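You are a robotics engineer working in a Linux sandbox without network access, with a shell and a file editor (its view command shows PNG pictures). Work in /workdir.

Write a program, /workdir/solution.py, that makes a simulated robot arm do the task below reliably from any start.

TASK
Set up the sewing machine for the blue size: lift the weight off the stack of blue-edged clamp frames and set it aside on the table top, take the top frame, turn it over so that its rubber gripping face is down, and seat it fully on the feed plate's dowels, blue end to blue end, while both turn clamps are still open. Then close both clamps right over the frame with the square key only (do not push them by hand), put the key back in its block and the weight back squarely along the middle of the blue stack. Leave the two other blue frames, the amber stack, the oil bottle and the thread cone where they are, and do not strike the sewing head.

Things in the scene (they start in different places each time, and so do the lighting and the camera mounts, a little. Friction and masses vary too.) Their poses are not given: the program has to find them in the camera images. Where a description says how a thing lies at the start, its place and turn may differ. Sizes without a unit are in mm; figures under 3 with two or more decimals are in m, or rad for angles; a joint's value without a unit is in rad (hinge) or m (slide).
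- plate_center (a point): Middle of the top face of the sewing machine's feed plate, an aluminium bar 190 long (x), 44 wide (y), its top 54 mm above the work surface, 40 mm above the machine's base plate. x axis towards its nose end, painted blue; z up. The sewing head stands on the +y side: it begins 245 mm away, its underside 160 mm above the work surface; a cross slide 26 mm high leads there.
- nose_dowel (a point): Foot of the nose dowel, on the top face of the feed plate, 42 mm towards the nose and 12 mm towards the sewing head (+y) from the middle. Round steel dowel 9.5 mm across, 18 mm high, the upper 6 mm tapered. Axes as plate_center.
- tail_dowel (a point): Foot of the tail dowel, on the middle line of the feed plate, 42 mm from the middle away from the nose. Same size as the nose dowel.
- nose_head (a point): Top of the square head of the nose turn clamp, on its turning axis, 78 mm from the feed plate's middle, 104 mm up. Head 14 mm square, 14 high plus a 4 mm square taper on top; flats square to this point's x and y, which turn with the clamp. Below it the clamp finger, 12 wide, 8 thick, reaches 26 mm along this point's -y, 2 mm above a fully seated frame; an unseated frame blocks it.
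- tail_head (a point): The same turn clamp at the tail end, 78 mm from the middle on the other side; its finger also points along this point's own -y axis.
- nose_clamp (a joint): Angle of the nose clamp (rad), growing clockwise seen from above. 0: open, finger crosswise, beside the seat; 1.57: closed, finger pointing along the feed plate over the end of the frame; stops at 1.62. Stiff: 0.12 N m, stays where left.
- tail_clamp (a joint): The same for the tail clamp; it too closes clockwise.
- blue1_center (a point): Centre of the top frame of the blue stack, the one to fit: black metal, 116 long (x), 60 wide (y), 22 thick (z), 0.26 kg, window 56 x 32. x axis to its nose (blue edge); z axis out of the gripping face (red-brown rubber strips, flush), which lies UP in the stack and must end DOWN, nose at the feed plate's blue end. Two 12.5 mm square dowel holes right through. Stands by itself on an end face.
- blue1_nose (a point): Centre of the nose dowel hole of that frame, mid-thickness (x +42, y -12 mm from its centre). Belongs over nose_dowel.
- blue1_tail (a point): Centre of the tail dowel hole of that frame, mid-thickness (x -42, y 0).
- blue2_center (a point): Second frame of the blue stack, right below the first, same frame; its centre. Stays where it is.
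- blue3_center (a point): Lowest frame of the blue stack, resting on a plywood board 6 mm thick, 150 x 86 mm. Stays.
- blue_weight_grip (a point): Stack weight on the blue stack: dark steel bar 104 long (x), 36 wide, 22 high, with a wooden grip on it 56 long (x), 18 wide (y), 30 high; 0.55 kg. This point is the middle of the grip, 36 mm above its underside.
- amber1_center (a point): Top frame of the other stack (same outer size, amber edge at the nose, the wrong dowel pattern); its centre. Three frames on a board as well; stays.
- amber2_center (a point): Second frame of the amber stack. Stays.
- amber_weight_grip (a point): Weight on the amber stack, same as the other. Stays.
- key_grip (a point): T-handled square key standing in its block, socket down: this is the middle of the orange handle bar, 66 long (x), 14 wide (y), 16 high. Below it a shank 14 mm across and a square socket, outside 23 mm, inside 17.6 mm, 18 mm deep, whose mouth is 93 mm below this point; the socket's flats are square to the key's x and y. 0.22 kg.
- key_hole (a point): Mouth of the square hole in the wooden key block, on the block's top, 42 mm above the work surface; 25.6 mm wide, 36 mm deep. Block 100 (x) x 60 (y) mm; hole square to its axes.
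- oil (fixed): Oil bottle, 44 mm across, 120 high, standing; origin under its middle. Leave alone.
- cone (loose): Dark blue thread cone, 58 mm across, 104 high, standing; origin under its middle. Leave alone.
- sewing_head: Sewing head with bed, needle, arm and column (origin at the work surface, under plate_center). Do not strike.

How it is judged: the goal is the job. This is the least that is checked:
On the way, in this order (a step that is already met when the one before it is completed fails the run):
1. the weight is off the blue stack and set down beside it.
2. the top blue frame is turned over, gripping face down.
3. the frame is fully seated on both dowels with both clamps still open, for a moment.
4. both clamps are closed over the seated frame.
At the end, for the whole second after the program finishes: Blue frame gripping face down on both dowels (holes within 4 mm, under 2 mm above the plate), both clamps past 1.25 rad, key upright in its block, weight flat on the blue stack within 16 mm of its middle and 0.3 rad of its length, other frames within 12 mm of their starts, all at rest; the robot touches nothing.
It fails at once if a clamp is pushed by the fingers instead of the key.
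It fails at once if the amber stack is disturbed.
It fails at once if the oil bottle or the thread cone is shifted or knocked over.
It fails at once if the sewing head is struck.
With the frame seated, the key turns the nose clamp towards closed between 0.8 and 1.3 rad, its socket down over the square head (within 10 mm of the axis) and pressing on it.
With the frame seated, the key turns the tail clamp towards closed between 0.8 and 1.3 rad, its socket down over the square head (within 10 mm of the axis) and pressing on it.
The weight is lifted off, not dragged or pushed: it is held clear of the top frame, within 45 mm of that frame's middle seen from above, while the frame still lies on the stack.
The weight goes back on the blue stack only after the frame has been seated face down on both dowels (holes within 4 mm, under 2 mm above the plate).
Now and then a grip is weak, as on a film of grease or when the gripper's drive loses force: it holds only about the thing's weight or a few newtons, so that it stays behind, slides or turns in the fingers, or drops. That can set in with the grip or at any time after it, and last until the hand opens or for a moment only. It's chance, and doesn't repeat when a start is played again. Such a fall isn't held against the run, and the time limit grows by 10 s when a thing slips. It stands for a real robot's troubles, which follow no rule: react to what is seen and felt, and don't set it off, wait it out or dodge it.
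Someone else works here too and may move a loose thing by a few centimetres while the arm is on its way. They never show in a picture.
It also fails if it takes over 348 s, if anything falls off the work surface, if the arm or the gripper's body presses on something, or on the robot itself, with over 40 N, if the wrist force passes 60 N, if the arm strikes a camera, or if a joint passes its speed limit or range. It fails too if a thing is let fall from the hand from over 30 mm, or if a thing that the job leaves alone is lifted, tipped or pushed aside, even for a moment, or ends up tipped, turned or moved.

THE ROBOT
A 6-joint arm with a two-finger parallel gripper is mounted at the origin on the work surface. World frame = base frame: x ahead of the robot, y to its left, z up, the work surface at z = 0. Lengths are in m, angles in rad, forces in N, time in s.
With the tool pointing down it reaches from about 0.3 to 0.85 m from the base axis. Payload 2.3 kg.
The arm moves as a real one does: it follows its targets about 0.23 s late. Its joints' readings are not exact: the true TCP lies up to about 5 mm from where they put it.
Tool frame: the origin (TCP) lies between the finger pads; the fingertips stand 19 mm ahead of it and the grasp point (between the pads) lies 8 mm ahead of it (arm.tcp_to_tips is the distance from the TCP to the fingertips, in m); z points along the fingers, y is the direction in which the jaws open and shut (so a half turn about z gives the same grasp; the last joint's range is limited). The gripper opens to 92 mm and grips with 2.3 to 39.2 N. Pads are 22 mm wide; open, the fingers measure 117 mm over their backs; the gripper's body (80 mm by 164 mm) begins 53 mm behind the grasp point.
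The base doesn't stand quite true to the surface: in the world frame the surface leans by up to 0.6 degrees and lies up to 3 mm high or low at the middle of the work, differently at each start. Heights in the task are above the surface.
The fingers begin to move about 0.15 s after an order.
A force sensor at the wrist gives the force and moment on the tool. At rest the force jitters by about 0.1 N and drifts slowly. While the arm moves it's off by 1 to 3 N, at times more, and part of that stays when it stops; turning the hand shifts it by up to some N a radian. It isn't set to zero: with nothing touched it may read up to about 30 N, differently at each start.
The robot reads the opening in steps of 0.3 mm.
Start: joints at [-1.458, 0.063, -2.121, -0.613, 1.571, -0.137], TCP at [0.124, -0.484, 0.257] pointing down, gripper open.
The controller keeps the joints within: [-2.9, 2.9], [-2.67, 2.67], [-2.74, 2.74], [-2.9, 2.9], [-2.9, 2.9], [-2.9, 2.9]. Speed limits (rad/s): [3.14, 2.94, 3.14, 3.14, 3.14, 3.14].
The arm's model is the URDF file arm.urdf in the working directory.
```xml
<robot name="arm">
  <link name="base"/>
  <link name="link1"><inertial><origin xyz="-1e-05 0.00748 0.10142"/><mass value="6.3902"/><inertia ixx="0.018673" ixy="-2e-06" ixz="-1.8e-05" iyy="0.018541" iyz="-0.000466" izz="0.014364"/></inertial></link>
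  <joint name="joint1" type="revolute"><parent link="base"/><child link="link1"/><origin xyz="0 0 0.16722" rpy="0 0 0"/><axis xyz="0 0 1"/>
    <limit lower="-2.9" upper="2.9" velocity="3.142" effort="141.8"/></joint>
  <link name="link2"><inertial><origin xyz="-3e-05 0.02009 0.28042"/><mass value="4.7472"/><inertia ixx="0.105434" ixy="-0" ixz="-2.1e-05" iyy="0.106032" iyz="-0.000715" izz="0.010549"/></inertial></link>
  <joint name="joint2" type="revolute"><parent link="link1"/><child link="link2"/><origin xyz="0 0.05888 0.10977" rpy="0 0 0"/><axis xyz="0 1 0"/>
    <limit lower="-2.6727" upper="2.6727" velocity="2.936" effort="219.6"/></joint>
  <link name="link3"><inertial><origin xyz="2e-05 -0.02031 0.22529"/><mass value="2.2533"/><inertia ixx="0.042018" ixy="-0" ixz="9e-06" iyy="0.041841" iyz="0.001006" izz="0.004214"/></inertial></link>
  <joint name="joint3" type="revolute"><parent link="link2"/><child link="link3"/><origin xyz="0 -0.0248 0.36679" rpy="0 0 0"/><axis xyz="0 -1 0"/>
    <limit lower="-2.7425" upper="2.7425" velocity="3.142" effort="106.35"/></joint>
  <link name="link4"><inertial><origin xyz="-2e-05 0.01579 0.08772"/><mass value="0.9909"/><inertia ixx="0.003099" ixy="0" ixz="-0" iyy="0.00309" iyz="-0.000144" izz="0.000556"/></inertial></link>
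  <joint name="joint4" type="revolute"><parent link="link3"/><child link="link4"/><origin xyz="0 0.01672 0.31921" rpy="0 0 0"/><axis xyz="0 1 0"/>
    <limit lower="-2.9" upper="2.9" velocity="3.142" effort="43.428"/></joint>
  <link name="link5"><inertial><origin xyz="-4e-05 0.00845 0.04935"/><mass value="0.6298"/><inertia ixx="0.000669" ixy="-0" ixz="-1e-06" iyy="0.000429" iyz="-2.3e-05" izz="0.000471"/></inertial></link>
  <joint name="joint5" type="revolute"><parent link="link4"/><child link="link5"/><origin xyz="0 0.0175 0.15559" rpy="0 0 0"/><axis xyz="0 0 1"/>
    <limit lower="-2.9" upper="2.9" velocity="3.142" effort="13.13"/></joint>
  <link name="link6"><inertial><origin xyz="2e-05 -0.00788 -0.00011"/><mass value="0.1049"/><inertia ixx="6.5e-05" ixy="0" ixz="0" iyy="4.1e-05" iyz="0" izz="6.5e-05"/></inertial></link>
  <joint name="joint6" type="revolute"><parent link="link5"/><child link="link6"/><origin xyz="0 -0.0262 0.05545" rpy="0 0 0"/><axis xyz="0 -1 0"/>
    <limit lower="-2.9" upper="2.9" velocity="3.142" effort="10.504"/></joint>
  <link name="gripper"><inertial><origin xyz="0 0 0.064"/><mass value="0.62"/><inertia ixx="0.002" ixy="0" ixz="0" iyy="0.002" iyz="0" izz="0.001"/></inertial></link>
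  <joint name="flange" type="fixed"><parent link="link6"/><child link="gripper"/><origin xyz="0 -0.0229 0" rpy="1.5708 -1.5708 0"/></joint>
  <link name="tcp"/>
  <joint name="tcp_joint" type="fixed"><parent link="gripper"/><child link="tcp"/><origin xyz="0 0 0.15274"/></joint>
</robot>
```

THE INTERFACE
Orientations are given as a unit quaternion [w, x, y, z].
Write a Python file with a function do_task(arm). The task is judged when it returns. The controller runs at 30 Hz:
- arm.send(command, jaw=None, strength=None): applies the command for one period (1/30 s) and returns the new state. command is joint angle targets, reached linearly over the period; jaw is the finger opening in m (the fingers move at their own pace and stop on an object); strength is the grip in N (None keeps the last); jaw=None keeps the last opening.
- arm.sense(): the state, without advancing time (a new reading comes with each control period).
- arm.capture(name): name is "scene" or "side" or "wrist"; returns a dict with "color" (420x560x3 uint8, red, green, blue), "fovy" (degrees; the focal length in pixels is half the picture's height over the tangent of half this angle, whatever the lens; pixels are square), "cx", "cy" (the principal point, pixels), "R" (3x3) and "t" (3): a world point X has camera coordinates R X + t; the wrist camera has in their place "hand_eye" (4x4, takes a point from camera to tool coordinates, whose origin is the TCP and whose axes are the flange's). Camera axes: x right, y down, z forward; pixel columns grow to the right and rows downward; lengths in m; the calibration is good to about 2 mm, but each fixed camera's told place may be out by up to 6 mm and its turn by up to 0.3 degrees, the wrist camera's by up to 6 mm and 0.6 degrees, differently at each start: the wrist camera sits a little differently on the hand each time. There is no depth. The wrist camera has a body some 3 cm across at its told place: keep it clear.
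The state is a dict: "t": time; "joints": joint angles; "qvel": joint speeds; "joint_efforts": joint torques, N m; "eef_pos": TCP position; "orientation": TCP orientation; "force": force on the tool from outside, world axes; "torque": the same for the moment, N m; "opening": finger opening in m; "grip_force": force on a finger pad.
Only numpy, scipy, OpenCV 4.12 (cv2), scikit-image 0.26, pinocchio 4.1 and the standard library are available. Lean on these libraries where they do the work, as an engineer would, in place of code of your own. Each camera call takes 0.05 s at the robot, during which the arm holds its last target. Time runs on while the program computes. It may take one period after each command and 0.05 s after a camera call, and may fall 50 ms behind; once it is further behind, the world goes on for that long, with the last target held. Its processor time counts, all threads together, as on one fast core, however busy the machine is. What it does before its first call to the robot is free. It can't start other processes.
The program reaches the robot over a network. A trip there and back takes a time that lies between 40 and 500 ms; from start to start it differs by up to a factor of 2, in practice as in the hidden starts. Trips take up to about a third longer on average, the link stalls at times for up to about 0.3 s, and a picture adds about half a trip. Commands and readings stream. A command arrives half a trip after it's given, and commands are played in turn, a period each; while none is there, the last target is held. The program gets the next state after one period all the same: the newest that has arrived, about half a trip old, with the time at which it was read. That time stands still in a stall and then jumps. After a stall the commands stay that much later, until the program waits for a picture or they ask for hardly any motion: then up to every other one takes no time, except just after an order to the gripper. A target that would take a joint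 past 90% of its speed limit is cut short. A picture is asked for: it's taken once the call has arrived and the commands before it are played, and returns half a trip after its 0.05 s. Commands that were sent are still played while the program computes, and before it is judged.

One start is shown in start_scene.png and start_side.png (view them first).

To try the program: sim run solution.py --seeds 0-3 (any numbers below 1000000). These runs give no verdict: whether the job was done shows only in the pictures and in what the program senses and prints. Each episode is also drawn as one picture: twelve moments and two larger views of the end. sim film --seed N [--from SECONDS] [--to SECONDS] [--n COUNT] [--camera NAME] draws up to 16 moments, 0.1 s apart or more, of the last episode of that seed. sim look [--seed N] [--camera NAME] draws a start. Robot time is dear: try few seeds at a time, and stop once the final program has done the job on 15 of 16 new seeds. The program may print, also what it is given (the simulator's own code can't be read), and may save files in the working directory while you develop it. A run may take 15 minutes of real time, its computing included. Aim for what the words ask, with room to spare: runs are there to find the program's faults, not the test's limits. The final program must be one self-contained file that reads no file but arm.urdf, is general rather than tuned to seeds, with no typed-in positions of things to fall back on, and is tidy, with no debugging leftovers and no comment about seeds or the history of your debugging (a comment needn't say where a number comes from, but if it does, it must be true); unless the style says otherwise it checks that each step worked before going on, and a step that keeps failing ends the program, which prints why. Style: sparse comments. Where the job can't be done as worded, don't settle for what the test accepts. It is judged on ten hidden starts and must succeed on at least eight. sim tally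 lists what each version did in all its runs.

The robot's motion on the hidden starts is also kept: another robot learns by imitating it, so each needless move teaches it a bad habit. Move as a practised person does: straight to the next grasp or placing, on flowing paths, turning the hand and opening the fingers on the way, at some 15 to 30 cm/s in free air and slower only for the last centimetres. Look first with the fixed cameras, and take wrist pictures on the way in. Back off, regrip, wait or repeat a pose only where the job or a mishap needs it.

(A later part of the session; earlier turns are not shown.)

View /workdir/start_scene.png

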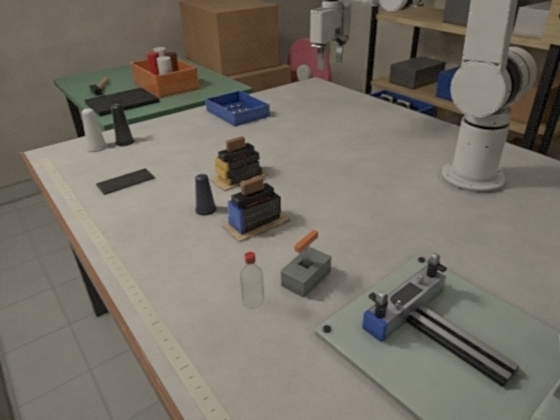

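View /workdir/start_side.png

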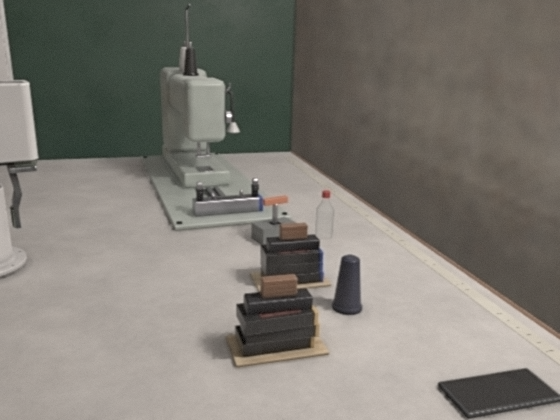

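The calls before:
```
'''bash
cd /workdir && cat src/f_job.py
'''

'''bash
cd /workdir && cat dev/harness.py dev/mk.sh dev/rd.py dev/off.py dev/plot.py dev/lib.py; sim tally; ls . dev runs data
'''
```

```text


# ---------------------------------------------------------------- grasps

Grasp = namedtuple("Grasp", "tool width")
RESTING = planar(0, 0, 0.1 * MM, 0.001)
GRIP_FORCE = 16.0
ROOM = 28 * MM
FACE_DOWN = rigid((0, 0, 11 * MM), np.pi * EX)
ON_END = [rigid((0, 0, 58 * MM), turn * EY) for turn in (np.pi / 2, -np.pi / 2)]
UPRIGHT_WEIGHT, UPRIGHT_KEY = rigid((0, 0, 36 * MM)), rigid((0, 0, 93 * MM))
FLAT = [rigid(11 * MM * EZ), FACE_DOWN]


def on_sides(height):
    return [rigid(height * MM * EZ, turn * EX) for turn in (np.pi / 2, -np.pi / 2)]


# For each loose thing: a coloured mark on it, and the ways it can lie.
LOOSE = {"frame": ("blue", (55, 0, 0), ON_END + FLAT + on_sides(30)),
         "weight": ("warm", (0, 0, 0), [UPRIGHT_WEIGHT] + on_sides(18)[:1]),
         "key": ("warm", (0, 0, 0), [UPRIGHT_KEY, rigid(7.5 * MM * EZ, (np.pi / 2 + 0.05) * EX),
                                      rigid(31 * MM * EZ, (np.pi / 2 - 0.25) * EY)])}
KEY_IN_HOLE, KEY_ON_HEAD = rigid((0, 0, 57 * MM)), rigid((0, 0, 125 * MM))
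WEIGHT_ON_FRAME = rigid((0, 0, 47 * MM))
MOVED = planar(45 * MM, 0.45, 4 * MM)
CLOSED, SHUT = 1.55, 1.44
MOST_LEAN = np.radians(76)
TURNING_ROOM = 0.56
KEY_PLAY = 0.42  # the socket's play on the head plus the give of the pads


def grasps(point, jaws, approach, width):
    """The two tool poses, in a thing's frame, that pinch it at a point (mm) from a direction."""
    out = []
    for y in (jaws, -jaws):
        T = rigid(np.array(point) * MM - GRASP_AHEAD * approach)
        T[:3, :3] = np.c_[np.cross(y, approach), y, approach]
        out.append(Grasp(T, width * MM))
    return out


def leaning(down, towards, degrees):
    """The direction in which a hand points that leans from over a face towards one end."""
    return np.cos(np.radians(degrees)) * down - np.sin(np.radians(degrees)) * towards


def frame_grasps(down, degrees):
    """Across the frame's middle, the fingertips stopping 4 mm short of the far face."""
    a = np.radians(abs(degrees))
    return grasps(-down * (11 * (np.cos(a) + np.sin(a)) - 7), EY, leaning(down, EX, degrees), 60)


SEAT_GRASPS = [frame_grasps(EZ, d) for d in (0, -24, 24)]
STAND_GRASPS = [frame_grasps(down, d) for d in (-25, 25, -45, 45) for down in (-EZ, EZ)] + [
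    grasps((30 * end, 0, 0), EY, -end * EX, 60) for end in (1, -1)] + [
    grasps((0, 15 * side, 0), EZ, leaning(-side * EY, EX, d), 22) for d in (-30, 30) for side in (1, -1)]
WEIGHT_GRASPS = [grasps((0, 0, 2), EY, -EZ, 18)]
WEIGHT_RIGHTING = [grasps((0, 3 * side, 5), EX, leaning(-side * EY, EZ, 40), 56) for side in (1, -1)]
# The hand leans towards its camera, which then sees the socket past the handle.
KEY_GRASPS = [[grasps((0, 0, 0), EY, leaning(-EZ, end * EX, 15), 14)[end > 0] for end in (1, -1)]]
KEY_RIGHTING = [grasps((0, 8 * side, -42), EX, leaning(-side * EY, EZ, d), 14) for d in (22, 35) for side in (1, -1)] + [
    grasps((6 * end, 0, -6), EY, leaning(-EZ, end * EX, d), 14) for d in (45, 62) for end in (1, -1)]


def lean(T):
    return np.arccos(np.clip(-T[2, 2], -1, 1))


def backed_off(T, distance):
    return T @ rigid(-distance * EZ)


def raised(T, height):
    return shifted(T, height * EZ)


# ---------------------------------------------------------------- the job

class Job:
    def __init__(self, arm):
        self.world = World()
        self.robot = Robot(arm, self.world)
        self.plate, self.block = Thing("feed plate", PLATE), Thing("key block", BLOCK)
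        self.clamps = [Thing("tail clamp", CLAMP, 2 * MM), Thing("nose clamp", CLAMP, 2 * MM)]
        self.frame, self.pile = Thing("frame", FRAME), Thing("blue stack", FRAME)
        self.weight, self.key = Thing("weight", WEIGHT), Thing("key", KEY)
        self.exit = []
        self.missing = None
        self.last_rest = None
        self.needs_new_grip = False
        self.key_tries = 0

    def pose(self, thing):
        return self.world.pose(thing, self.robot.q)

    # -- seeing

    def survey(self):
        world, robot = self.world, self.robot
        scene, side, wrist = (robot.picture(name) for name in ("scene", "side", "wrist"))
        robot.camera_spot = wrist.mount[:3, 3]
        if world.calibrate_wrist(wrist) < 0.6:
            raise Failure("the wrist camera does not show the fingers")

        def found(name, shape, colour, mark, height, keep, turns=36):
            poses = world.find([scene], shape, colour, np.array(mark) * MM, [rigid(height * MM * EZ)], keep, turns)
            if not poses or poses[0][1] < 0.4:
                raise Failure(f"the {name} is not to be seen")
            return [T for T, _ in poses]

        rough = planar(12 * MM, 0.15) + RESTING
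        world.put(self.plate, found("feed plate", PLATE, "blue", (93, 0, -15), 54, 2)[0], rough)
        for clamp, x, yaw in zip(self.clamps, (-78, 78), (np.pi, 0)):
            world.put(clamp, level(x * MM * EX, yaw), planar(0.1 * MM, 0.2) + RESTING, self.plate)
        for view in (scene, side):
            world.measure(view, self.plate)

        first, *others = found("frame stack", STACK, "warm", (0, 0, 111), 0, 3)
        stacks = [first] + [T for T in others if norm((T - first)[:3, 3]) > 0.08][:1]
        piles = [Thing("amber stack", STACK, 8 * MM) for _ in stacks]
        for pile, T in zip(piles, stacks):
            world.put(pile, T, RESTING)
        stacks = [world.search([scene, side], STACK, T, planar(25 * MM, 0.25), [pile], rounds=4, count=80)[0]
                  for pile, T in zip(piles, stacks)]
        ends = [(T @ level((0, 0, 0), yaw), k) for k, T in enumerate(stacks) for yaw in (0, np.pi)]
        blue, k = max(ends, key=lambda end: sum(self.blueness(v, raised(end[0], z * MM))
                                                for v in (scene, side) for z in (17, 39, 61)))
        for pile, T in zip(piles, stacks):
            world.put(pile, T, RESTING)
        world.things.remove(piles[k])
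        world.put(self.pile, raised(blue, 39 * MM), rough)
        world.put(Thing("board", UNDER_FRAME), np.eye(4), RESTING, self.pile)
        world.put(self.frame, raised(blue, 61 * MM), rough)
        world.put(self.weight, raised(blue, 108 * MM), rough)

        key = found("key", KEY, "warm", (0, 0, 0), 99, 2)
        key = next((T for T in key if all(norm((T - s)[:2, 3]) > 0.08 for s in stacks)), key[0])
        world.put(self.key, key, rough)
        world.put(self.block, key @ inv(KEY_IN_HOLE), rough)
        self.track(scene, self.block, planar(8 * MM, 0.4))
        world.put(self.key, self.pose(self.block) @ KEY_IN_HOLE, rough)
        for name, shape, colour, mark in (("thread cone", CONE, "dark", 50), ("oil bottle", BOTTLE, "red", 114)):
            world.put(Thing(name, shape, 15 * MM), found(name, shape, colour, (0, 0, mark), 0, 2, 1)[0], RESTING)
        world.put(Thing("sewing head", SEWING_HEAD), np.eye(4), RESTING, self.plate)
        self.world.put(Thing("arm", ARM_COLUMN), np.eye(4), RESTING)

    def blueness(self, view, T):
        """How blue the nose of a frame at T looks, weighted by how much of it faces the camera."""
        M = inv(self.world.camera(view)) @ T
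        nose = FRAME.colours == "blue"
        X = carry(M, FRAME.spots[nose])
        area = np.maximum(-(FRAME.spot_faces[nose] @ M[:3, :3].T * X).sum(1), 0) / norm(X, axis=1)
        red, green, blue = sample(view.image, view.project(X)[None])[0].T
        return ((blue - (red + green) / 2) * area).mean()

    def track(self, view, thing, spread):
        """Finds a resting thing near where it is thought to be. Returns whether it was seen."""
        world, before, known = self.world, self.pose(thing), self.world.P.copy()
        count = 400 if spread[3] else 120
        guess, _ = world.search([view], thing.shape, before, spread, [thing], count=count)
        shift, turn = norm((guess - before)[:2, 3]), norm(offset(before, guess)[3:])
        world.loosen(thing, planar(1.5 * MM + shift, 0.02 + turn, *(spread[2:4] if spread[3] else (0, 0))))
        if world.measure(view, thing, guess, 0.5) >= 0.5:
            return True
        world.P = known
        return False

    def track_machine(self, view):
        world = self.world
        guess, _ = world.search([view], PLATE, self.pose(self.plate), planar(8 * MM, 0.03, 4 * MM), [self.plate],
                                rounds=4, count=80)
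        if world.measure(view, self.plate, guess, 0.4) < 0.4:
            raise Mishap("the feed plate is not to be made out")

    def track_clamp(self, view, clamp, spread):
        world = self.world
        guess, _ = world.search([view], CLAMP, self.pose(clamp), planar(0.5 * MM, spread), [clamp], rounds=3, count=60)
        world.loosen(clamp, planar(0, spread / 2))
        return world.measure(view, clamp, guess, 0.45, (3, 2, 2)) >= 0.45

    def track_held(self, view):
        """Finds how the thing sits in the fingers now."""
        world, thing = self.world, self.robot.held
        tool, before = world.tool(view.q), world.pose(thing, view.q)
        give = np.array([0.7 * MM, 0.2 * MM, 0.7 * MM, 0.015, 0.012, 0.008])
        own = np.abs(np.kron(np.eye(2), before[:3, :3].T @ tool[:3, :3])) @ give
        guess, best = world.trial(view, thing, before, own)
        world.loosen(thing, give * [1, 1, 0.5, 1, 1, 1])
        slipped = False
        for slide, turn, count in ((8 * MM, 0.15, 120), (18 * MM, 0.5, 300), (25 * MM, 1.5, 900)):
            if best.support < (0.78 if turn < 0.2 else 0.68):
                other, _ = world.search([view], thing.shape, before, [slide, 0, slide, 0.03, turn, 0], [thing],
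                                        tool[:3, :3], 7, count, 0.6)
                other, fit = world.trial(view, thing, other, 2 * own)
                if fit.length > best.length + 25:
                    guess, best, slipped = other, fit, True
        if slipped:
            world.put(thing, inv(tool) @ guess, 2 * give, HAND)
        if world.measure(view, thing, guess, 0.55, (3, 2, 2)) < 0.55:
            raise Mishap(f"the {thing.name} is not to be made out in the fingers")

    def look_for_missing(self):
        """Finds a thing that was dropped or moved, however it lies."""
        world, robot, (thing, place) = self.world, self.robot, self.missing
        if thing in world.things:
            world.things.remove(thing)
        over = place[:2] * np.clip(norm(place[:2]), 0.36, 0.75) / norm(place[:2])
        self.travel(level([*over, 0.24], heading(over)) @ rigid(turn=np.pi * EX), WIDE_OPEN)
        views = [robot.look(), robot.picture("scene"), robot.picture("side")]
        colour, mark, rests = LOOSE[thing.name]
        floors = {0.0}
        for other in world.things:
            if world.gaps(place[None] * [1, 1, 0], other)[0] < 0.12 and other.parent is not self.plate:
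                floors |= {round(z, 2) for z in carry(self.pose(other), other.shape.solids[:, 1])[:, 2] if z < 0.08}
        found = world.find(views[:2], thing.shape, colour, np.array(mark) * MM,
                           [raised(rest, z) for rest in rests for z in floors], 8, 24, place)
        fits = []
        for T in [self.last_rest] + [T for T, _ in found]:
            T, score = world.search(views, thing.shape, T, planar(15 * MM, 0.4, 15 * MM, 0.5), rounds=8, shrink=0.65)
            points = carry(T, box_points(thing.shape.solids, 12 * MM))
            gap = min(points[:, 2].min(), *(world.gaps(points, other).min() for other in world.things
                                            if thing is not self.key or other not in (self.block, *self.clamps)))
            fits.append((score - 40 * max(-gap - 4 * MM, 0), T))
        T = max(fits, key=lambda fit: fit[0])[1]
        world.put(thing, T, planar(5 * MM, 0.1, 5 * MM, 0.1))
        if max([world.measure(view, thing) for view in views]) < 0.55:
            raise Mishap(f"the {thing.name} is not to be seen")
        self.missing = None

    # -- what has been done

    def near(self, thing, T, distance, angle):
        v = offset(T, self.pose(thing))
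        return thing is not self.robot.held and norm(v[:3]) < distance and norm(v[3:]) < angle

    def stands_at(self, thing, T, distance, height):
        """Whether a thing stands upright at T, however turned."""
        M = inv(T) @ self.pose(thing)
        return thing is not self.robot.held and norm(M[:2, 3]) < distance and abs(M[2, 3]) < height and M[2, 2] > 0.98

    def seat(self):
        return self.pose(self.plate) @ FACE_DOWN

    def seated(self):
        return self.near(self.frame, self.seat(), 4 * MM, 0.07)

    def angle(self, clamp):
        T = self.world.local(clamp)
        return wrap(heading(T[:3, 3]) - heading(T[:3, 0]))

    def key_home(self):
        return self.stands_at(self.key, self.pose(self.block) @ KEY_IN_HOLE, 12 * MM, 6 * MM)

    def weight_home(self):
        T = self.pose(self.pile) @ WEIGHT_ON_FRAME
        aligned = abs(wrap(heading(self.pose(self.weight)[:3, 0]) - heading(T[:3, 0]), np.pi)) < 0.15
        return aligned and self.stands_at(self.weight, T, 8 * MM, 5 * MM)

    def weight_aside(self):
        apart = norm((self.pose(self.weight) - self.pose(self.pile))[:2, 3])
        return self.weight is not self.robot.held and apart > 0.085

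    # -- choosing grasps and places

    def reachable(self, thing, T, grasp):
        """Joint angles for a grasp on the thing at T, if the hand can get there and away."""
        tool = T @ grasp.tool
        if lean(tool) > MOST_LEAN or abs(tool[2, 1]) > 0.5:
            return None
        opening = min(grasp.width + ROOM, WIDE_OPEN)
        q = self.robot.fits(tool, opening, [thing])
        return q if q is not None and self.robot.fits(backed_off(tool, 60 * MM), opening, [thing]) is not None else None

    def choose(self, thing, options, goals, then=None, onward=None):
        """The first kind of grasp that works, with the goal that takes the least motion."""
        robot = self.robot

        def effort(a, b):
            return norm((a - b) / JOINT_SPEED)

        for pair in options:
            plans = []
            for grasp in pair:
                q = self.reachable(thing, self.pose(thing), grasp)
                for goal in goals if q is not None else ():
                    end = robot.solve(goal @ grasp.tool) if lean(goal @ grasp.tool) < MOST_LEAN else None
                    if end is not None:
                        rest = 0 if onward is None else norm((onward - goal)[:3, 3]) / FREE_SPEED
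                        plans.append((effort(robot.q, q) + effort(q, end) + 0.2 * abs(end[5]) + rest, grasp, goal))
            for _, grasp, goal in sorted(plans, key=lambda plan: plan[0]):
                if self.reachable(thing, goal, grasp) is not None and (then is None or then(goal)):
                    return grasp, goal
        return None

    def spots(self, thing, yaws, room):
        """Poses on free table in front of the arm; yaws count from the direction away from the base."""
        places = np.array([(r * np.cos(a), r * np.sin(a), 0.01) for r in (0.35, 0.39, 0.43)
                           for a in np.arange(-1.2, 0.5, 0.12)])
< truncated lines 300-301 >
...ading(p) + yaw) for p in places[gaps > room] for yaw in yaws]

    def plan_standing(self):
        def can_go_on(T):
            return any(all(self.reachable(self.frame, at, grasp) is not None for at in (T, self.seat()))
                       for grasp, _ in SEAT_GRASPS[1:])

        spots = self.spots(self.frame, (np.pi / 2, -np.pi / 2), 0.11)
        return self.choose(self.frame, STAND_GRASPS, [T @ rest for T in spots for rest in ON_END],
                           can_go_on, self.seat())

    # -- handling

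    def travel(self, goal, jaw=None):
        leave, self.exit = self.exit, []
        self.robot.travel(goal, leave, jaw)

    def pick(self, thing, plan, lift, also=None):
        """Goes to a thing, looks, and takes it with the grasp that plan() gives. Returns the planned goal."""
        robot, world = self.robot, self.world
        for _ in range(4):
            chosen = plan()
            if chosen is None:
                raise Mishap(f"there is no way to take the {thing.name}")
            grasp, goal = chosen
            expected = self.pose(thing) @ grasp.tool
            self.travel(backed_off(expected, 65 * MM), min(grasp.width + ROOM, WIDE_OPEN))
            view = robot.look()
            if also:
                also(view)
            self.last_rest = self.pose(thing)
            lies_flat = np.abs(self.last_rest[2, :3]).max() > 1 - 1e-5
            if not self.track(view, thing, MOVED if lies_flat else planar(12 * MM, 0.2, 8 * MM, 0.15)):
                self.missing = thing, self.last_rest[:3, 3]
                raise Mishap(f"the {thing.name} is not where it was")
            tool = self.pose(thing) @ grasp.tool
            change = offset(expected, tool)
            if norm(change[:3]) < 30 * MM and norm(change[3:]) < 0.4 and robot.fits(tool, robot.jaw, [thing]) is not None:
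                break
        else:
            raise Mishap(f"the {thing.name} does not stay in place")
        self.exit = [(-50 * MM * tool[:3, 2], NEAR_SPEED)]
        if robot.move([(backed_off(tool, 38 * MM), NEAR_SPEED), (tool, 0.1)], robot.feeling(10)):
            raise Mishap(f"the fingers met something on the way to the {thing.name}")
        if not robot.close(grasp.width, GRIP_FORCE):
            robot.open(min(grasp.width + ROOM, WIDE_OPEN))
            raise Mishap(f"the fingers did not close on the {thing.name}")
        robot.held, robot.width = thing, grasp.width
        self.last_rest, self.needs_new_grip = self.pose(thing), False
        world.put(thing, inv(grasp.tool), np.array([0.5 * MM, 0.15 * MM, 0.7 * MM, 0.003, 0.008, 0.003]), HAND)
        self.exit = [(lift * EZ, 0.09 if thing is self.key else NEAR_SPEED)]
        return goal

    def holding_at(self, T):
        """The tool pose that has the held thing at T."""
        return T @ inv(self.world.local(self.robot.held))

    def aim(self, goal):
        """Checks that the hand, holding the thing as it does now, can bring it to a goal."""
        tool = self.holding_at(goal)
        if self.robot.fits(tool, self.robot.width + ROOM, room=0.2 * MM) is None:
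            self.needs_new_grip = True
            raise Mishap(f"the {self.robot.held.name} has turned too far in the fingers")
        return tool

    def lower(self, goal, entry, speed=0.04, doubt=1.2 * MM):
        """Brings the held thing in line at a height above its goal, then down until it rests.
        Returns how far above the goal it did."""
        robot, tool = self.robot, self.aim(goal)
        self.last_rest = goal
        blocked, touched = robot.feeling(9), robot.feeling(4, EZ)
        stops = [(raised(tool, entry), NEAR_SPEED), (raised(tool, doubt), speed)]
        above = (robot.tool - tool)[2, 3]
        if norm((robot.tool - tool)[:2, 3]) > 5 * MM and above > entry + 15 * MM:
            stops.insert(0, (raised(tool, max(above - 5 * MM, entry + 15 * MM)), NEAR_SPEED))
        if not robot.move(stops, blocked):
            robot.move([(raised(tool, -7 * MM), CREEP_SPEED)], touched)
        return (robot.tool - tool)[2, 3]

    def release(self, T, spread=planar(1 * MM, 0.02)):
        robot, thing = self.robot, self.robot.held
        robot.open(min(robot.width + ROOM, WIDE_OPEN))
        self.world.put(thing, T, spread + RESTING)
        self.exit = [(-45 * MM * robot.tool[:3, 2], NEAR_SPEED)]

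    def set_down(self, goal):
        """Puts the held thing down on the table."""
        self.travel(raised(self.holding_at(goal), 35 * MM))
        self.track_held(self.robot.look())
        self.expect_rest(self.lower(goal, 10 * MM, doubt=3 * MM), 7 * MM)
        self.release(goal)

    def expect_rest(self, gap, tolerance):
        if abs(gap) > tolerance:
            self.exit = [(45 * MM * EZ, 0.08)]
            raise Mishap(f"the {self.robot.held.name} stopped {gap / MM:.0f} mm above its place")

    def nearest(self, goals):
        """Of the poses to which the held thing can be brought, the one that takes the least motion."""
        robot = self.robot
        ends = [(goal, robot.solve(self.holding_at(goal))) for goal in goals if lean(self.holding_at(goal)) < MOST_LEAN]
        ends = [(norm((q - robot.q) / JOINT_SPEED) + 0.3 * abs(q[5]), goal) for goal, q in ends if q is not None]
        for _, goal in sorted(ends, key=lambda end: end[0]):
            if robot.fits(self.holding_at(goal), robot.width + ROOM) is not None:
                return goal
        self.needs_new_grip = True
        raise Mishap(f"the {robot.held.name} cannot be put down as it is held")

    # -- the steps

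    def see_stack(self, view):
        if self.near(self.frame, raised(self.pose(self.pile), 22 * MM), 20 * MM, 0.4):
            if self.track(view, self.frame, planar(20 * MM, 0.35, 4 * MM)):
                if self.blueness(view, self.pose(self.frame)) < 0:
                    raise Failure("the frame under the weight has no blue edge")
                self.world.put(self.pile, raised(self.pose(self.frame), -22 * MM), planar(5 * MM, 0.15) + RESTING)

    def park_weight(self):
        weight = self.weight
        spots = [T @ UPRIGHT_WEIGHT for T in self.spots(weight, (0, np.pi), 0.09)]
        spots = [T for T in spots if norm((T - self.pose(self.plate))[:2, 3]) > TURNING_ROOM] or spots
        self.set_down(self.pick(weight, lambda: self.choose(weight, WEIGHT_GRASPS, spots), 48 * MM, self.see_stack))

    def stand_frame(self):
        self.set_down(self.pick(self.frame, self.plan_standing, 45 * MM))

    def plan_seating(self):
        return self.choose(self.frame, SEAT_GRASPS, [self.seat()])

    def seat_frame(self):
        robot = self.robot
        if not robot.held:
            self.pick(self.frame, self.plan_seating, 45 * MM)
        aside = -65 * MM * self.pose(self.plate)[:3, 1]
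        self.travel(shifted(self.aim(self.seat()), aside + 66 * MM * EZ))
        view = robot.look()
        self.track_held(view)
        self.track_machine(view)
        self.expect_rest(self.lower(self.seat(), 25 * MM), 4.5 * MM)
        self.release(self.seat())

    def take_key(self):
        def see_block(view):
            if self.key_home():
                self.track(view, self.block, MOVED)
                self.world.put(self.key, self.pose(self.block) @ inv(block) @ key, planar(2 * MM, 0.1) + RESTING)

        block, key = self.pose(self.block), self.pose(self.key)
        self.pick(self.key, lambda: self.choose(self.key, KEY_GRASPS, [self.pose(self.key)]), 68 * MM, see_block)

    def short_of(self, goal, height, distance):
        """A tool pose above a goal and on the way to it."""
        tool = raised(self.aim(goal), height)
        way = (self.robot.tool - tool)[:3, 3] * [1, 1, 0]
        return shifted(tool, way * min(1, distance / (norm(way) + 1e-9)))

    def close_clamp(self, clamp):
        robot, world = self.robot, self.world

        def on_head(yaw):
            return self.pose(clamp) @ KEY_ON_HEAD @ level((0, 0, 0), yaw)

        starts = []
        for yaw in np.arange(4) * np.pi / 2:
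            tool, sweep = self.holding_at(on_head(yaw)), CLOSED - self.angle(clamp) + KEY_PLAY
            q = robot.solve(tool)
            finger_in_view = tool[:3, 0] @ self.pose(clamp)[:3, 1] < 0.5
            if q is not None and abs(q[5] + sweep) < 2.5 and finger_in_view:
                starts.append((abs(q[5] - robot.q[5]) + abs(q[5] + sweep), yaw))
        if not starts:
            self.needs_new_grip = True
            raise Mishap("the key cannot be turned as it is held")
        yaw = min(starts)[1]
        self.travel(self.short_of(on_head(yaw), 46 * MM, 10 * MM))
        view = robot.look()
        self.track_held(view)
        self.track_machine(view)
        if not (self.track_clamp(view, clamp, 0.35) or self.track_clamp(view, clamp, 1.8)):
            raise Mishap(f"the {clamp.name} is not to be made out")
        if not self.track(view, self.frame, planar(3 * MM, 0.04, 4 * MM, 0.04)) and clamp is self.clamps[0]:
            self.missing = self.frame, self.seat()[:3, 3]
        if self.missing or not self.seated():
            raise Mishap("the frame is not on its seat")
        gap = self.lower(on_head(yaw), 24 * MM, doubt=2.5 * MM)
        self.expect_rest(gap, 6 * MM)
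        self.exit = [(38 * MM * EZ, 0.07)]
        axis = self.pose(clamp)[:3, 3]

        def turn(angle):
            tool = robot.tool
            about = [rigid(axis, -a * EZ) @ rigid(-axis) for a in np.linspace(0, angle, 13)[1:]]
            leg = robot.curve(robot.q, [T @ tool for T in about], FREE_SPEED, 0.25)
            leg.cruise = max(leg.cruise, abs(angle) / 1.2)
            robot.run(blend(robot.q, [leg]))

        for play in (KEY_PLAY, 0):
            angle, T = CLOSED - self.angle(clamp), world.local(clamp)
            turn(angle + play)
            world.put(clamp, T @ level((0, 0, 0), -angle), planar(0.1 * MM, 0.1) + RESTING, self.plate)
            view = robot.look()
            if not self.track_clamp(view, clamp, 0.6):
                world.put(clamp, T, planar(0.1 * MM, 0.5) + RESTING, self.plate)
                break
            if self.angle(clamp) > SHUT:
                break
        turn(-0.55 * KEY_PLAY)
        if self.angle(clamp) < SHUT:
            raise Mishap(f"the {clamp.name} did not close")

    def return_key(self):
        robot = self.robot

        def in_hole():
            return self.nearest([self.pose(self.block) @ KEY_IN_HOLE @ level((0, 0, 0), yaw) for yaw in (0, np.pi)])

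        self.travel(self.short_of(in_hole(), 62 * MM, 15 * MM))
        view = robot.look()
        self.track_held(view)
        if not self.track(view, self.block, MOVED):
            raise Mishap("the key block is not where it was")
        goal = in_hole()
        self.expect_rest(self.lower(goal, 42 * MM, 0.05, 2.5 * MM), 8 * MM)
        self.release(goal)

    def return_weight(self):
        robot, weight = self.robot, self.weight

        def on_pile():
            return [self.pose(self.pile) @ WEIGHT_ON_FRAME @ level((0, 0, 0), yaw) for yaw in (0, np.pi)]

        if not robot.held:
            self.pick(weight, lambda: self.choose(weight, WEIGHT_GRASPS, on_pile()), 55 * MM)
        self.travel(self.short_of(self.nearest(on_pile()), 42 * MM, 30 * MM))
        view = robot.look()
        self.track_held(view)
        if not self.track(view, self.pile, planar(15 * MM, 0.35, 4 * MM)):
            raise Mishap("the blue stack is not to be made out")
        goal = self.nearest(on_pile())
        self.expect_rest(self.lower(goal, 10 * MM, doubt=2 * MM), 7 * MM)
        self.release(goal)
        self.travel(raised(robot.tool, 75 * MM))
        if not self.track(robot.look(), weight, planar(12 * MM, 0.2, 4 * MM)):
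            self.missing = weight, goal[:3, 3]

    def stand_up(self, thing):
        """Stands a fallen weight or key on the table again."""
        options = KEY_RIGHTING if thing is self.key else WEIGHT_RIGHTING
        spots = [T @ LOOSE[thing.name][2][0] for T in self.spots(thing, np.arange(4) * np.pi / 2, 0.09)]
        self.set_down(self.pick(thing, lambda: self.choose(thing, options, spots), 50 * MM))

    def put_aside(self):
        """Sets the held thing on the table, to be taken afresh."""
        thing = self.robot.held
        spots = self.spots(thing, np.arange(4) * np.pi / 2, 0.1)
        rests = LOOSE[thing.name][2]
        try:
            goal = self.nearest([T @ rest for T in spots for rest in rests[:4 if thing is self.frame else 1]])
        except Mishap:
            goal = self.nearest([T @ rest for T in spots for rest in rests])
        self.set_down(goal)

    def next_step(self):
        held = self.robot.held

        def upright(thing):
            return thing is held or self.pose(thing)[2, 2] > 0.85

        if self.missing and not held:
            return self.look_for_missing,
        if held and (self.needs_new_grip or self.missing):
            fits_in_block = held is self.key and self.world.local(held)[2, 2] < -0.7 and self.key_tries < 2
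            self.key_tries += held is self.key
            return (self.return_key if fits_in_block else self.put_aside),
        if not self.seated():
            if held:
                return {self.key: self.return_key, self.frame: self.seat_frame}.get(held, self.put_aside),
            if not upright(self.weight):
                return self.stand_up, self.weight
            if not self.weight_aside():
                return self.park_weight,
            return (self.seat_frame if self.plan_seating() else self.stand_frame),
        open_clamps = [clamp for clamp in self.clamps if self.angle(clamp) < SHUT - 0.05]
        if open_clamps or not self.key_home():
            if held:
                return (self.close_clamp, open_clamps[0]) if open_clamps else (self.return_key,)
            return (self.take_key,) if upright(self.key) else (self.stand_up, self.key)
        if not self.weight_home():
            return (self.return_weight,) if upright(self.weight) else (self.stand_up, self.weight)
        return None

    def run(self):
        robot, begun, mishaps = self.robot, Counter(), Counter()
        self.survey()
        while step := self.next_step():
            name = step[0].__name__.replace("_", " ")
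            begun[step] += 1
            try:
                step[0](*step[1:])
            except Mishap as mishap:
                print(f"{name}: {mishap}")
                mishaps[step] += 1
                if isinstance(mishap, Lost):
                    self.missing, self.exit = (robot.held, robot.lost_at[:3, 3]), [(20 * MM * EZ, NEAR_SPEED)]
                    self.world.things.remove(robot.held)
                    robot.held = None
                elif mishaps[step] % 2 == 0:
                    self.needs_new_grip = True
            if begun[step] > 6:
                raise Failure(f"'{name}' keeps failing")


def do_task(arm):
    try:
        Job(arm).run()
    except Failure as reason:
        print(f"Stopped: {reason}")
```

```text


# ---- development harness
import pickle, time, functools, copy, warnings
warnings.simplefilter("ignore")
np.set_printoptions(precision=1,suppress=True,linewidth=200)
_real_do=do_task
class _D: pass
def _show(T): return np.r_[T[:3,3]*1000,Rotation.from_matrix(T[:3,:3]).as_euler('xyz',True)].round(1)
def _dump(x):
    pickle.dump(x,_D.f);_D.f.flush()
def _snap(w):
    return dict(x=w.x.copy(),P=w.P.copy(),things=[(t.name,t.anchor,t.slot,t.parent if not isinstance(t.parent,Thing) else t.parent.name) for t in w.things])
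def _t(): return f"{_D.job.robot.state['t']:5.1f}"
class _Proxy:
    def __init__(s,a): s.a=a;s.buf=[];s.tcp_to_tips=a.tcp_to_tips
    def sense(s): return s.a.sense()
    def send(s,c,j=None,st=None):
        if _D.fault: j,st=_D.fault(j,st)
        r=s.a.send(c,j,st);s.buf.append((np.array(c),j,r))
        if len(s.buf)>=10:_dump(('log',s.buf));s.buf=[]
        return r
    def capture(s,n):
        r=s.a.capture(n);_D.shot=r;return r
def _wrap(cls,name,after=None,before=None):
    f=getattr(cls,name)
    @functools.wraps(f)
    def g(self,*a,**k):
        c=before(self,*a,**k) if before else None;t=time.process_time()
        try:r=f(self,*a,**k)
        except Mishap as e:
            if not hasattr(e,'told'):e.told=1;print(_t(),'!!',end=' ')
            raise
        if after:after(self,r,c,time.process_time()-t,*a,**k)
        return r
    setattr(cls,name,g)
def _pic(self,r,c,dt,name):
    _D.n+=1;r.n=_D.n;_dump(('view',_D.n,name,_D.shot,r.q,r.opening,self.state['t'],_snap(self.world)))
def _mb(self,view,thing,*a,**k): return inv(self.camera(view))@self.pose(thing,view.q)
def _ma(self,r,c,dt,view,thing,*a,**k):
    M=inv(self.camera(view))@self.pose(thing,view.q);_dump(('fit',view.n,thing.name,r,_snap(self)))
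    if VERBOSE or r<.55:print(f'      v{view.n} {view.name} {thing.name} {r:.2f} inn',_show(inv(c)@M))
def _step(n):
    def b(self,*a,**k):_D.step=n;_dump(('step',n,self.robot.state['t']));(print(_t(),n) if VERBOSE else _D.steps.append(f'{n}@{_t().strip()}'))
    return b
def do_task(arm):
    _D.n=0;_D.fault=None;_D.steps=[];_D.gaps=[];_D.step=None
    tmp=f'/workdir/runs/tmp{os.getpid()}_{time.time_ns()}.pkl';_D.f=open(tmp,'wb')
    _wrap(Robot,'picture',_pic);_wrap(World,'measure',_ma,_mb)
    for n in STEPS:
        if hasattr(Job,n):_wrap(Job,n,before=_step(n))
    def low(s,r,c,dt,*a,**k):
        _D.gaps.append(round(float(r)*1000,1))
        if VERBOSE:print(_t(),'   gap',round(r*1000,1))
    _wrap(Job,'lower',low)
    if VERBOSE:_wrap(Job,'choose',lambda s,r,c,dt,*a,**k:print('      choose',a[0].name,round(dt,2),r and _show(r[1])))
    init=Job.__init__
    def i2(s,a):
        init(s,a);_D.job=s
    Job.__init__=i2
    def sv(s,r,c,dt):
        tag=str(int(abs(_D.shot0['t'][0])*1e5));os.replace(tmp,f'/workdir/runs/{tag}.pkl');print('run',tag,'survey cpu',round(dt,2))
        if VERBOSE:print({t.name:_show(s.pose(t))[[0,1,5]].tolist() for t in s.world.things})
    _wrap(Job,'survey',sv)
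    p=_Proxy(arm);cap=p.capture
    def c2(n):
        r=cap(n)
        if not hasattr(_D,'shot0'):_D.shot0=r
        return r
    p.capture=c2
    if 'make_fault' in globals():_D.fault=make_fault()
    try:_real_do(p)
    finally:
        _dump(('log',p.buf));print(' '.join(_D.steps));print('gaps',_D.gaps,'angles',[round(float(_D.job.angle(c)),2) for c in _D.job.clamps])
    for n in('scene','side'):_D.job.robot.picture(n)
STEPS='park_weight stand_frame seat_frame take_key close_clamp return_key return_weight look_for_missing stand_up put_aside'.split()
cd /workdir; cat src/*.py > solution.py; (cat solution.py dev/harness.py; echo "VERBOSE=${1:-1}"; [ -n "$2" ] && cat $2) > trial.py
from lib import *
import warnings;warnings.simplefilter('ignore')
SH={'feed plate':PLATE,'tail clamp':CLAMP,'nose clamp':CLAMP,'amber stack':STACK,'blue stack':FRAME,'board':UNDER_FRAME,'frame':FRAME,'weight':WEIGHT,'key':KEY,'key block':BLOCK,'thread cone':CONE,'oil bottle':BOTTLE,'sewing head':SEWING_HEAD,'arm':ARM_COLUMN}
def load(tag):
    R=[];f=open(f'/workdir/runs/{tag}.pkl','rb')
    while 1:
        try:R.append(pickle.load(f))
        except Exception:return R
def world(s):
    w=World();w.x=s['x'].copy();w.P=s['P'].copy();D={}
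    for n,a,sl,p in s['things']:
        t=Thing(n,SH[n]);t.anchor=a;t.slot=sl;t.parent=p;D[n]=t;w.things.append(t)
    for t in w.things:
        if t.parent=='hand':t.parent=HAND
        elif t.parent:t.parent=D[t.parent]
    w.D=D;return w
def views(R):
    V={}
    for r in R:
        if r[0]=='view':V[r[1]]=dict(v=View(r[2],r[3],r[4],r[5]),t=r[6],pre=r[7],post=r[7],shot=r[3])
        if r[0]=='fit':V[r[1]]['post']=r[4]
    return V
def log(R):return [x for r in R if r[0]=='log' for x in r[1]]
if __name__=='__main__':
    R=load(sys.argv[1])
    if sys.argv[2]=='log':
        a,b,st=float(sys.argv[3]),float(sys.argv[4]),int(sys.argv[5]);L=[x for x in log(R) if a<=x[2]['t']<=b];f0=L[0][2]['force'];t0=L[0][2]['torque']
        for c,j,s in L[::st]:print(f"{s['t']:.2f}",(CHAIN.forward(c)[:3,3]*1000).round(1),(s['eef_pos']*1000).round(1),'q6',round(c[5],2),round(s['joints'][5],2),'F',(s['force']-f0).round(1),(s['torque']-t0).round(2),round(j*1000),round(s['opening']*1000,1),round(s['grip_force'],1))
    else:
        V=views(R);ids=[int(a) for a in sys.argv[3:]] or [k for k in V if k>3];z=int(sys.argv[2]);ims=[]
        for k in ids:
            im=draw(world(V[k]['post']),V[k]['v'],zoom=z,crop=(40,520,0,370));cv2.putText(im,f"{k} t={V[k]['t']:.1f}",(5,20),0,.6,(255,255,255),2);ims.append(im)
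        sheet(ims,4 if z==1 else 2)
def job(V,k,which='pre'):
    w=world(V[k][which]);j=Job.__new__(Job);j.world=w;D=w.D;r=Robot.__new__(Robot);r.world=w;r.q=V[k]['v'].q;r.posture=np.array([-1.458,0.063,-2.121,-0.613,1.571,-0.137]);r.camera_spot=np.array([.0675,-.0045,-.133])
    r.held=next((t for t in w.things if t.parent is HAND),None);j.robot=r
    for a,n in dict(plate='feed plate',block='key block',frame='frame',pile='blue stack',weight='weight',key='key').items():setattr(j,a,D.get(n) or Thing(n,SH[n]))
    j.clamps=[D['tail clamp'],D['nose clamp']];w.arm_moved();return j
from lib import *
for f in sorted(glob.glob('data/g*')):
    d=pickle.load(open(f,'rb'))
    class A:
        def sense(s):return d['state']
        def capture(s,n):return d[n]
    j=Job(A());t=time.process_time();j.survey();print(f,round(time.process_time()-t,2),j.world.x[18:24]*1000)
    print({t.name:show(j.pose(t))[[0,1,5]].round().tolist() for t in j.world.things if t.parent is None and t.name not in('weight','frame','arm','key')})
    sp=[T@UPRIGHT_WEIGHT for T in j.spots(j.weight,(0,np.pi),.09) if norm((T-j.pose(j.plate))[:2,3])>.56];g,T=j.choose(j.weight,WEIGHT_GRASPS,sp);print('park',show(T));j.world.put(j.weight,T,RESTING);j.robot.q=j.robot.solve(T@g.tool)
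    t=time.process_time();g,T=j.plan_standing();print('stand',round(time.process_time()-t,2),show(T),j.robot.solve(j.pose(j.frame)@g.tool),j.robot.solve(T@g.tool))
    j.world.put(j.frame,T,RESTING);g,S=j.plan_seating();print('seat',j.robot.solve(T@g.tool),j.robot.solve(S@g.tool))
from rd import *
ims=[]
for tag in sys.argv[1:]:
    R=load(tag);L=log(R);t=np.array([s['t'] for c,j,s in L]);P=np.array([s['eef_pos'] for c,j,s in L]);F=np.array([s['force'] for c,j,s in L]);F-=F[0]
    W=1900;im=np.full((520,W,3),255,'u1');X=t/t[-1]*(W-10)
    tu,i=np.unique(t,return_index=True);v=np.interp(t,tu,np.convolve(norm(np.gradient(P[i],tu,axis=0),axis=1),np.ones(3)/3,'same'))
    def pl(y,y0,k,c):cv2.polylines(im,[np.c_[X,y0-y*k].astype('i4')],False,c,1,cv2.LINE_AA)
    pl(P[:,2],170,550,(0,0,200));pl(v,340,450,(0,120,0));pl(F[:,2],470,3.5,(200,0,0));pl(norm(F[:,:2],axis=1),470,3.5,(200,0,200));pl(np.array([s['opening'] for c,j,s in L]),170,550,(150,150,150))
    for y in (.1,.2,.3):cv2.line(im,(0,int(340-y*450)),(W,int(340-y*450)),(220,220,220))
    for r in R:
        if r[0]=='step':x=int(r[2]/t[-1]*(W-10));cv2.line(im,(x,0),(x,520),(180,180,180));cv2.putText(im,f'{r[1]} {r[2]:.0f}',(x+2,14),0,.45,(0,0,0))
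    ims.append(im)
sheet(ims,1)
import sys,glob,pickle,types,time
import numpy as np,cv2
np.set_printoptions(precision=3,suppress=True,linewidth=170)
src=''.join(open(f).read() for f in sorted(glob.glob('/workdir/src/*.py')))
open('/workdir/solution.py','w').write(src)
sys.path.insert(0,'/workdir')
from solution import *
def draw(w,view,things=None,zoom=2,crop=None):
    im=np.clip(view.image*170,0,255).astype('u1');im=cv2.resize(im,None,fx=zoom,fy=zoom,interpolation=cv2.INTER_CUBIC)
    for k,t in enumerate(things or w.things):
        if not len(t.shape.points):continue
        M=inv(w.camera(view))@w.pose(t,view.q);i=visible_edges(view,t.shape,M,w.blockers(view,[t]))
        for u in view.project(carry(M,t.shape.points[i])):
            cv2.circle(im,tuple(np.round(((u+.5)*zoom-.5)*16).astype(int)),14,[(0,255,0),(255,0,0),(0,255,255),(255,255,0),(255,0,255)][k%5],-1,cv2.LINE_AA,4)
    return im if crop is None else im[crop[2]*zoom:crop[3]*zoom,crop[0]*zoom:crop[1]*zoom]
def sheet(ims,n,name='z'):
    ims=list(ims)
    while len(ims)%n:ims.append(0*ims[0])
    cv2.imwrite(f'/workdir/pics/{name}.png',np.vstack([np.hstack(ims[i:i+n]) for i in range(0,len(ims),n)])[...,::-1])
def show(T): return np.r_[T[:3,3]*1000,Rotation.from_matrix(T[:3,:3]).as_euler('xyz',True)].round(1)
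version 1, dev/grab.py: 8 runs, on seeds 0-7; peak wrist force 0 N, highest fall 0 mm, largest shift of a thing to be left alone 0 mm
version 2, dev/tour.py: 3 runs, on seeds 0-2; peak wrist force 1 N, highest fall 0 mm, largest shift of a thing to be left alone 0 mm
version 3, cal.py: 3 runs, on seeds 2-4; peak wrist force 60 N, highest fall 0 mm, largest shift of a thing to be left alone 0 mm
version 4, cal.py: 3 runs, on seeds 2-4; peak wrist force 28 N, highest fall 0 mm, largest shift of a thing to be left alone 0 mm
version 5, trial.py: 1 runs, on seeds 1; peak wrist force 35 N, highest fall 0 mm, largest shift of a thing to be left alone 0 mm
version 6, trial.py: 1 runs, on seeds 1; peak wrist force 14 N, highest fall 0 mm, largest shift of a thing to be left alone 0 mm
version 7, trial.py: 1 runs, on seeds 1; peak wrist force 31 N, highest fall 0 mm, largest shift of a thing to be left alone 0 mm
version 8, trial.py: 1 runs, on seeds 1; peak wrist force 30 N, highest fall 0 mm, largest shift of a thing to be left alone 0 mm
version 9, trial.py: 2 runs, on seeds 1-2; peak wrist force 35 N, highest fall 0 mm, largest shift of a thing to be left alone 0 mm
The program as it stands hasn't run.
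.:
arm.urdf
cal.py
data
dev
pics
runs
solution.py
src
start_scene.png
start_side.png
trial.py

data:
c_5205.pkl
c_5620.pkl
c_5644.pkl
g0_17972.pkl
g1_18648.pkl
g2_18702.pkl
g3_18804.pkl
g4_24652.pkl
g5_25307.pkl
g6_25474.pkl
g7_26400.pkl
he.pkl
he1.pkl
he2.pkl
t_5338.pkl

dev:
ba.py
ba2.py
cal_body.py
col.py
dyn.py
dyn2.py
fb.py
fing.py
grab.py
harness.py
lib.py
m.py
m2.py
m3.py
m4.py
meas.py
mk.sh
off.py
plot.py
raw.py
rd.py
t1.py
t2.py
t3.py
t4.py
t5.py
tour.py
x1.py

runs:
53385.pkl
56443.pkl
a1.pkl
```

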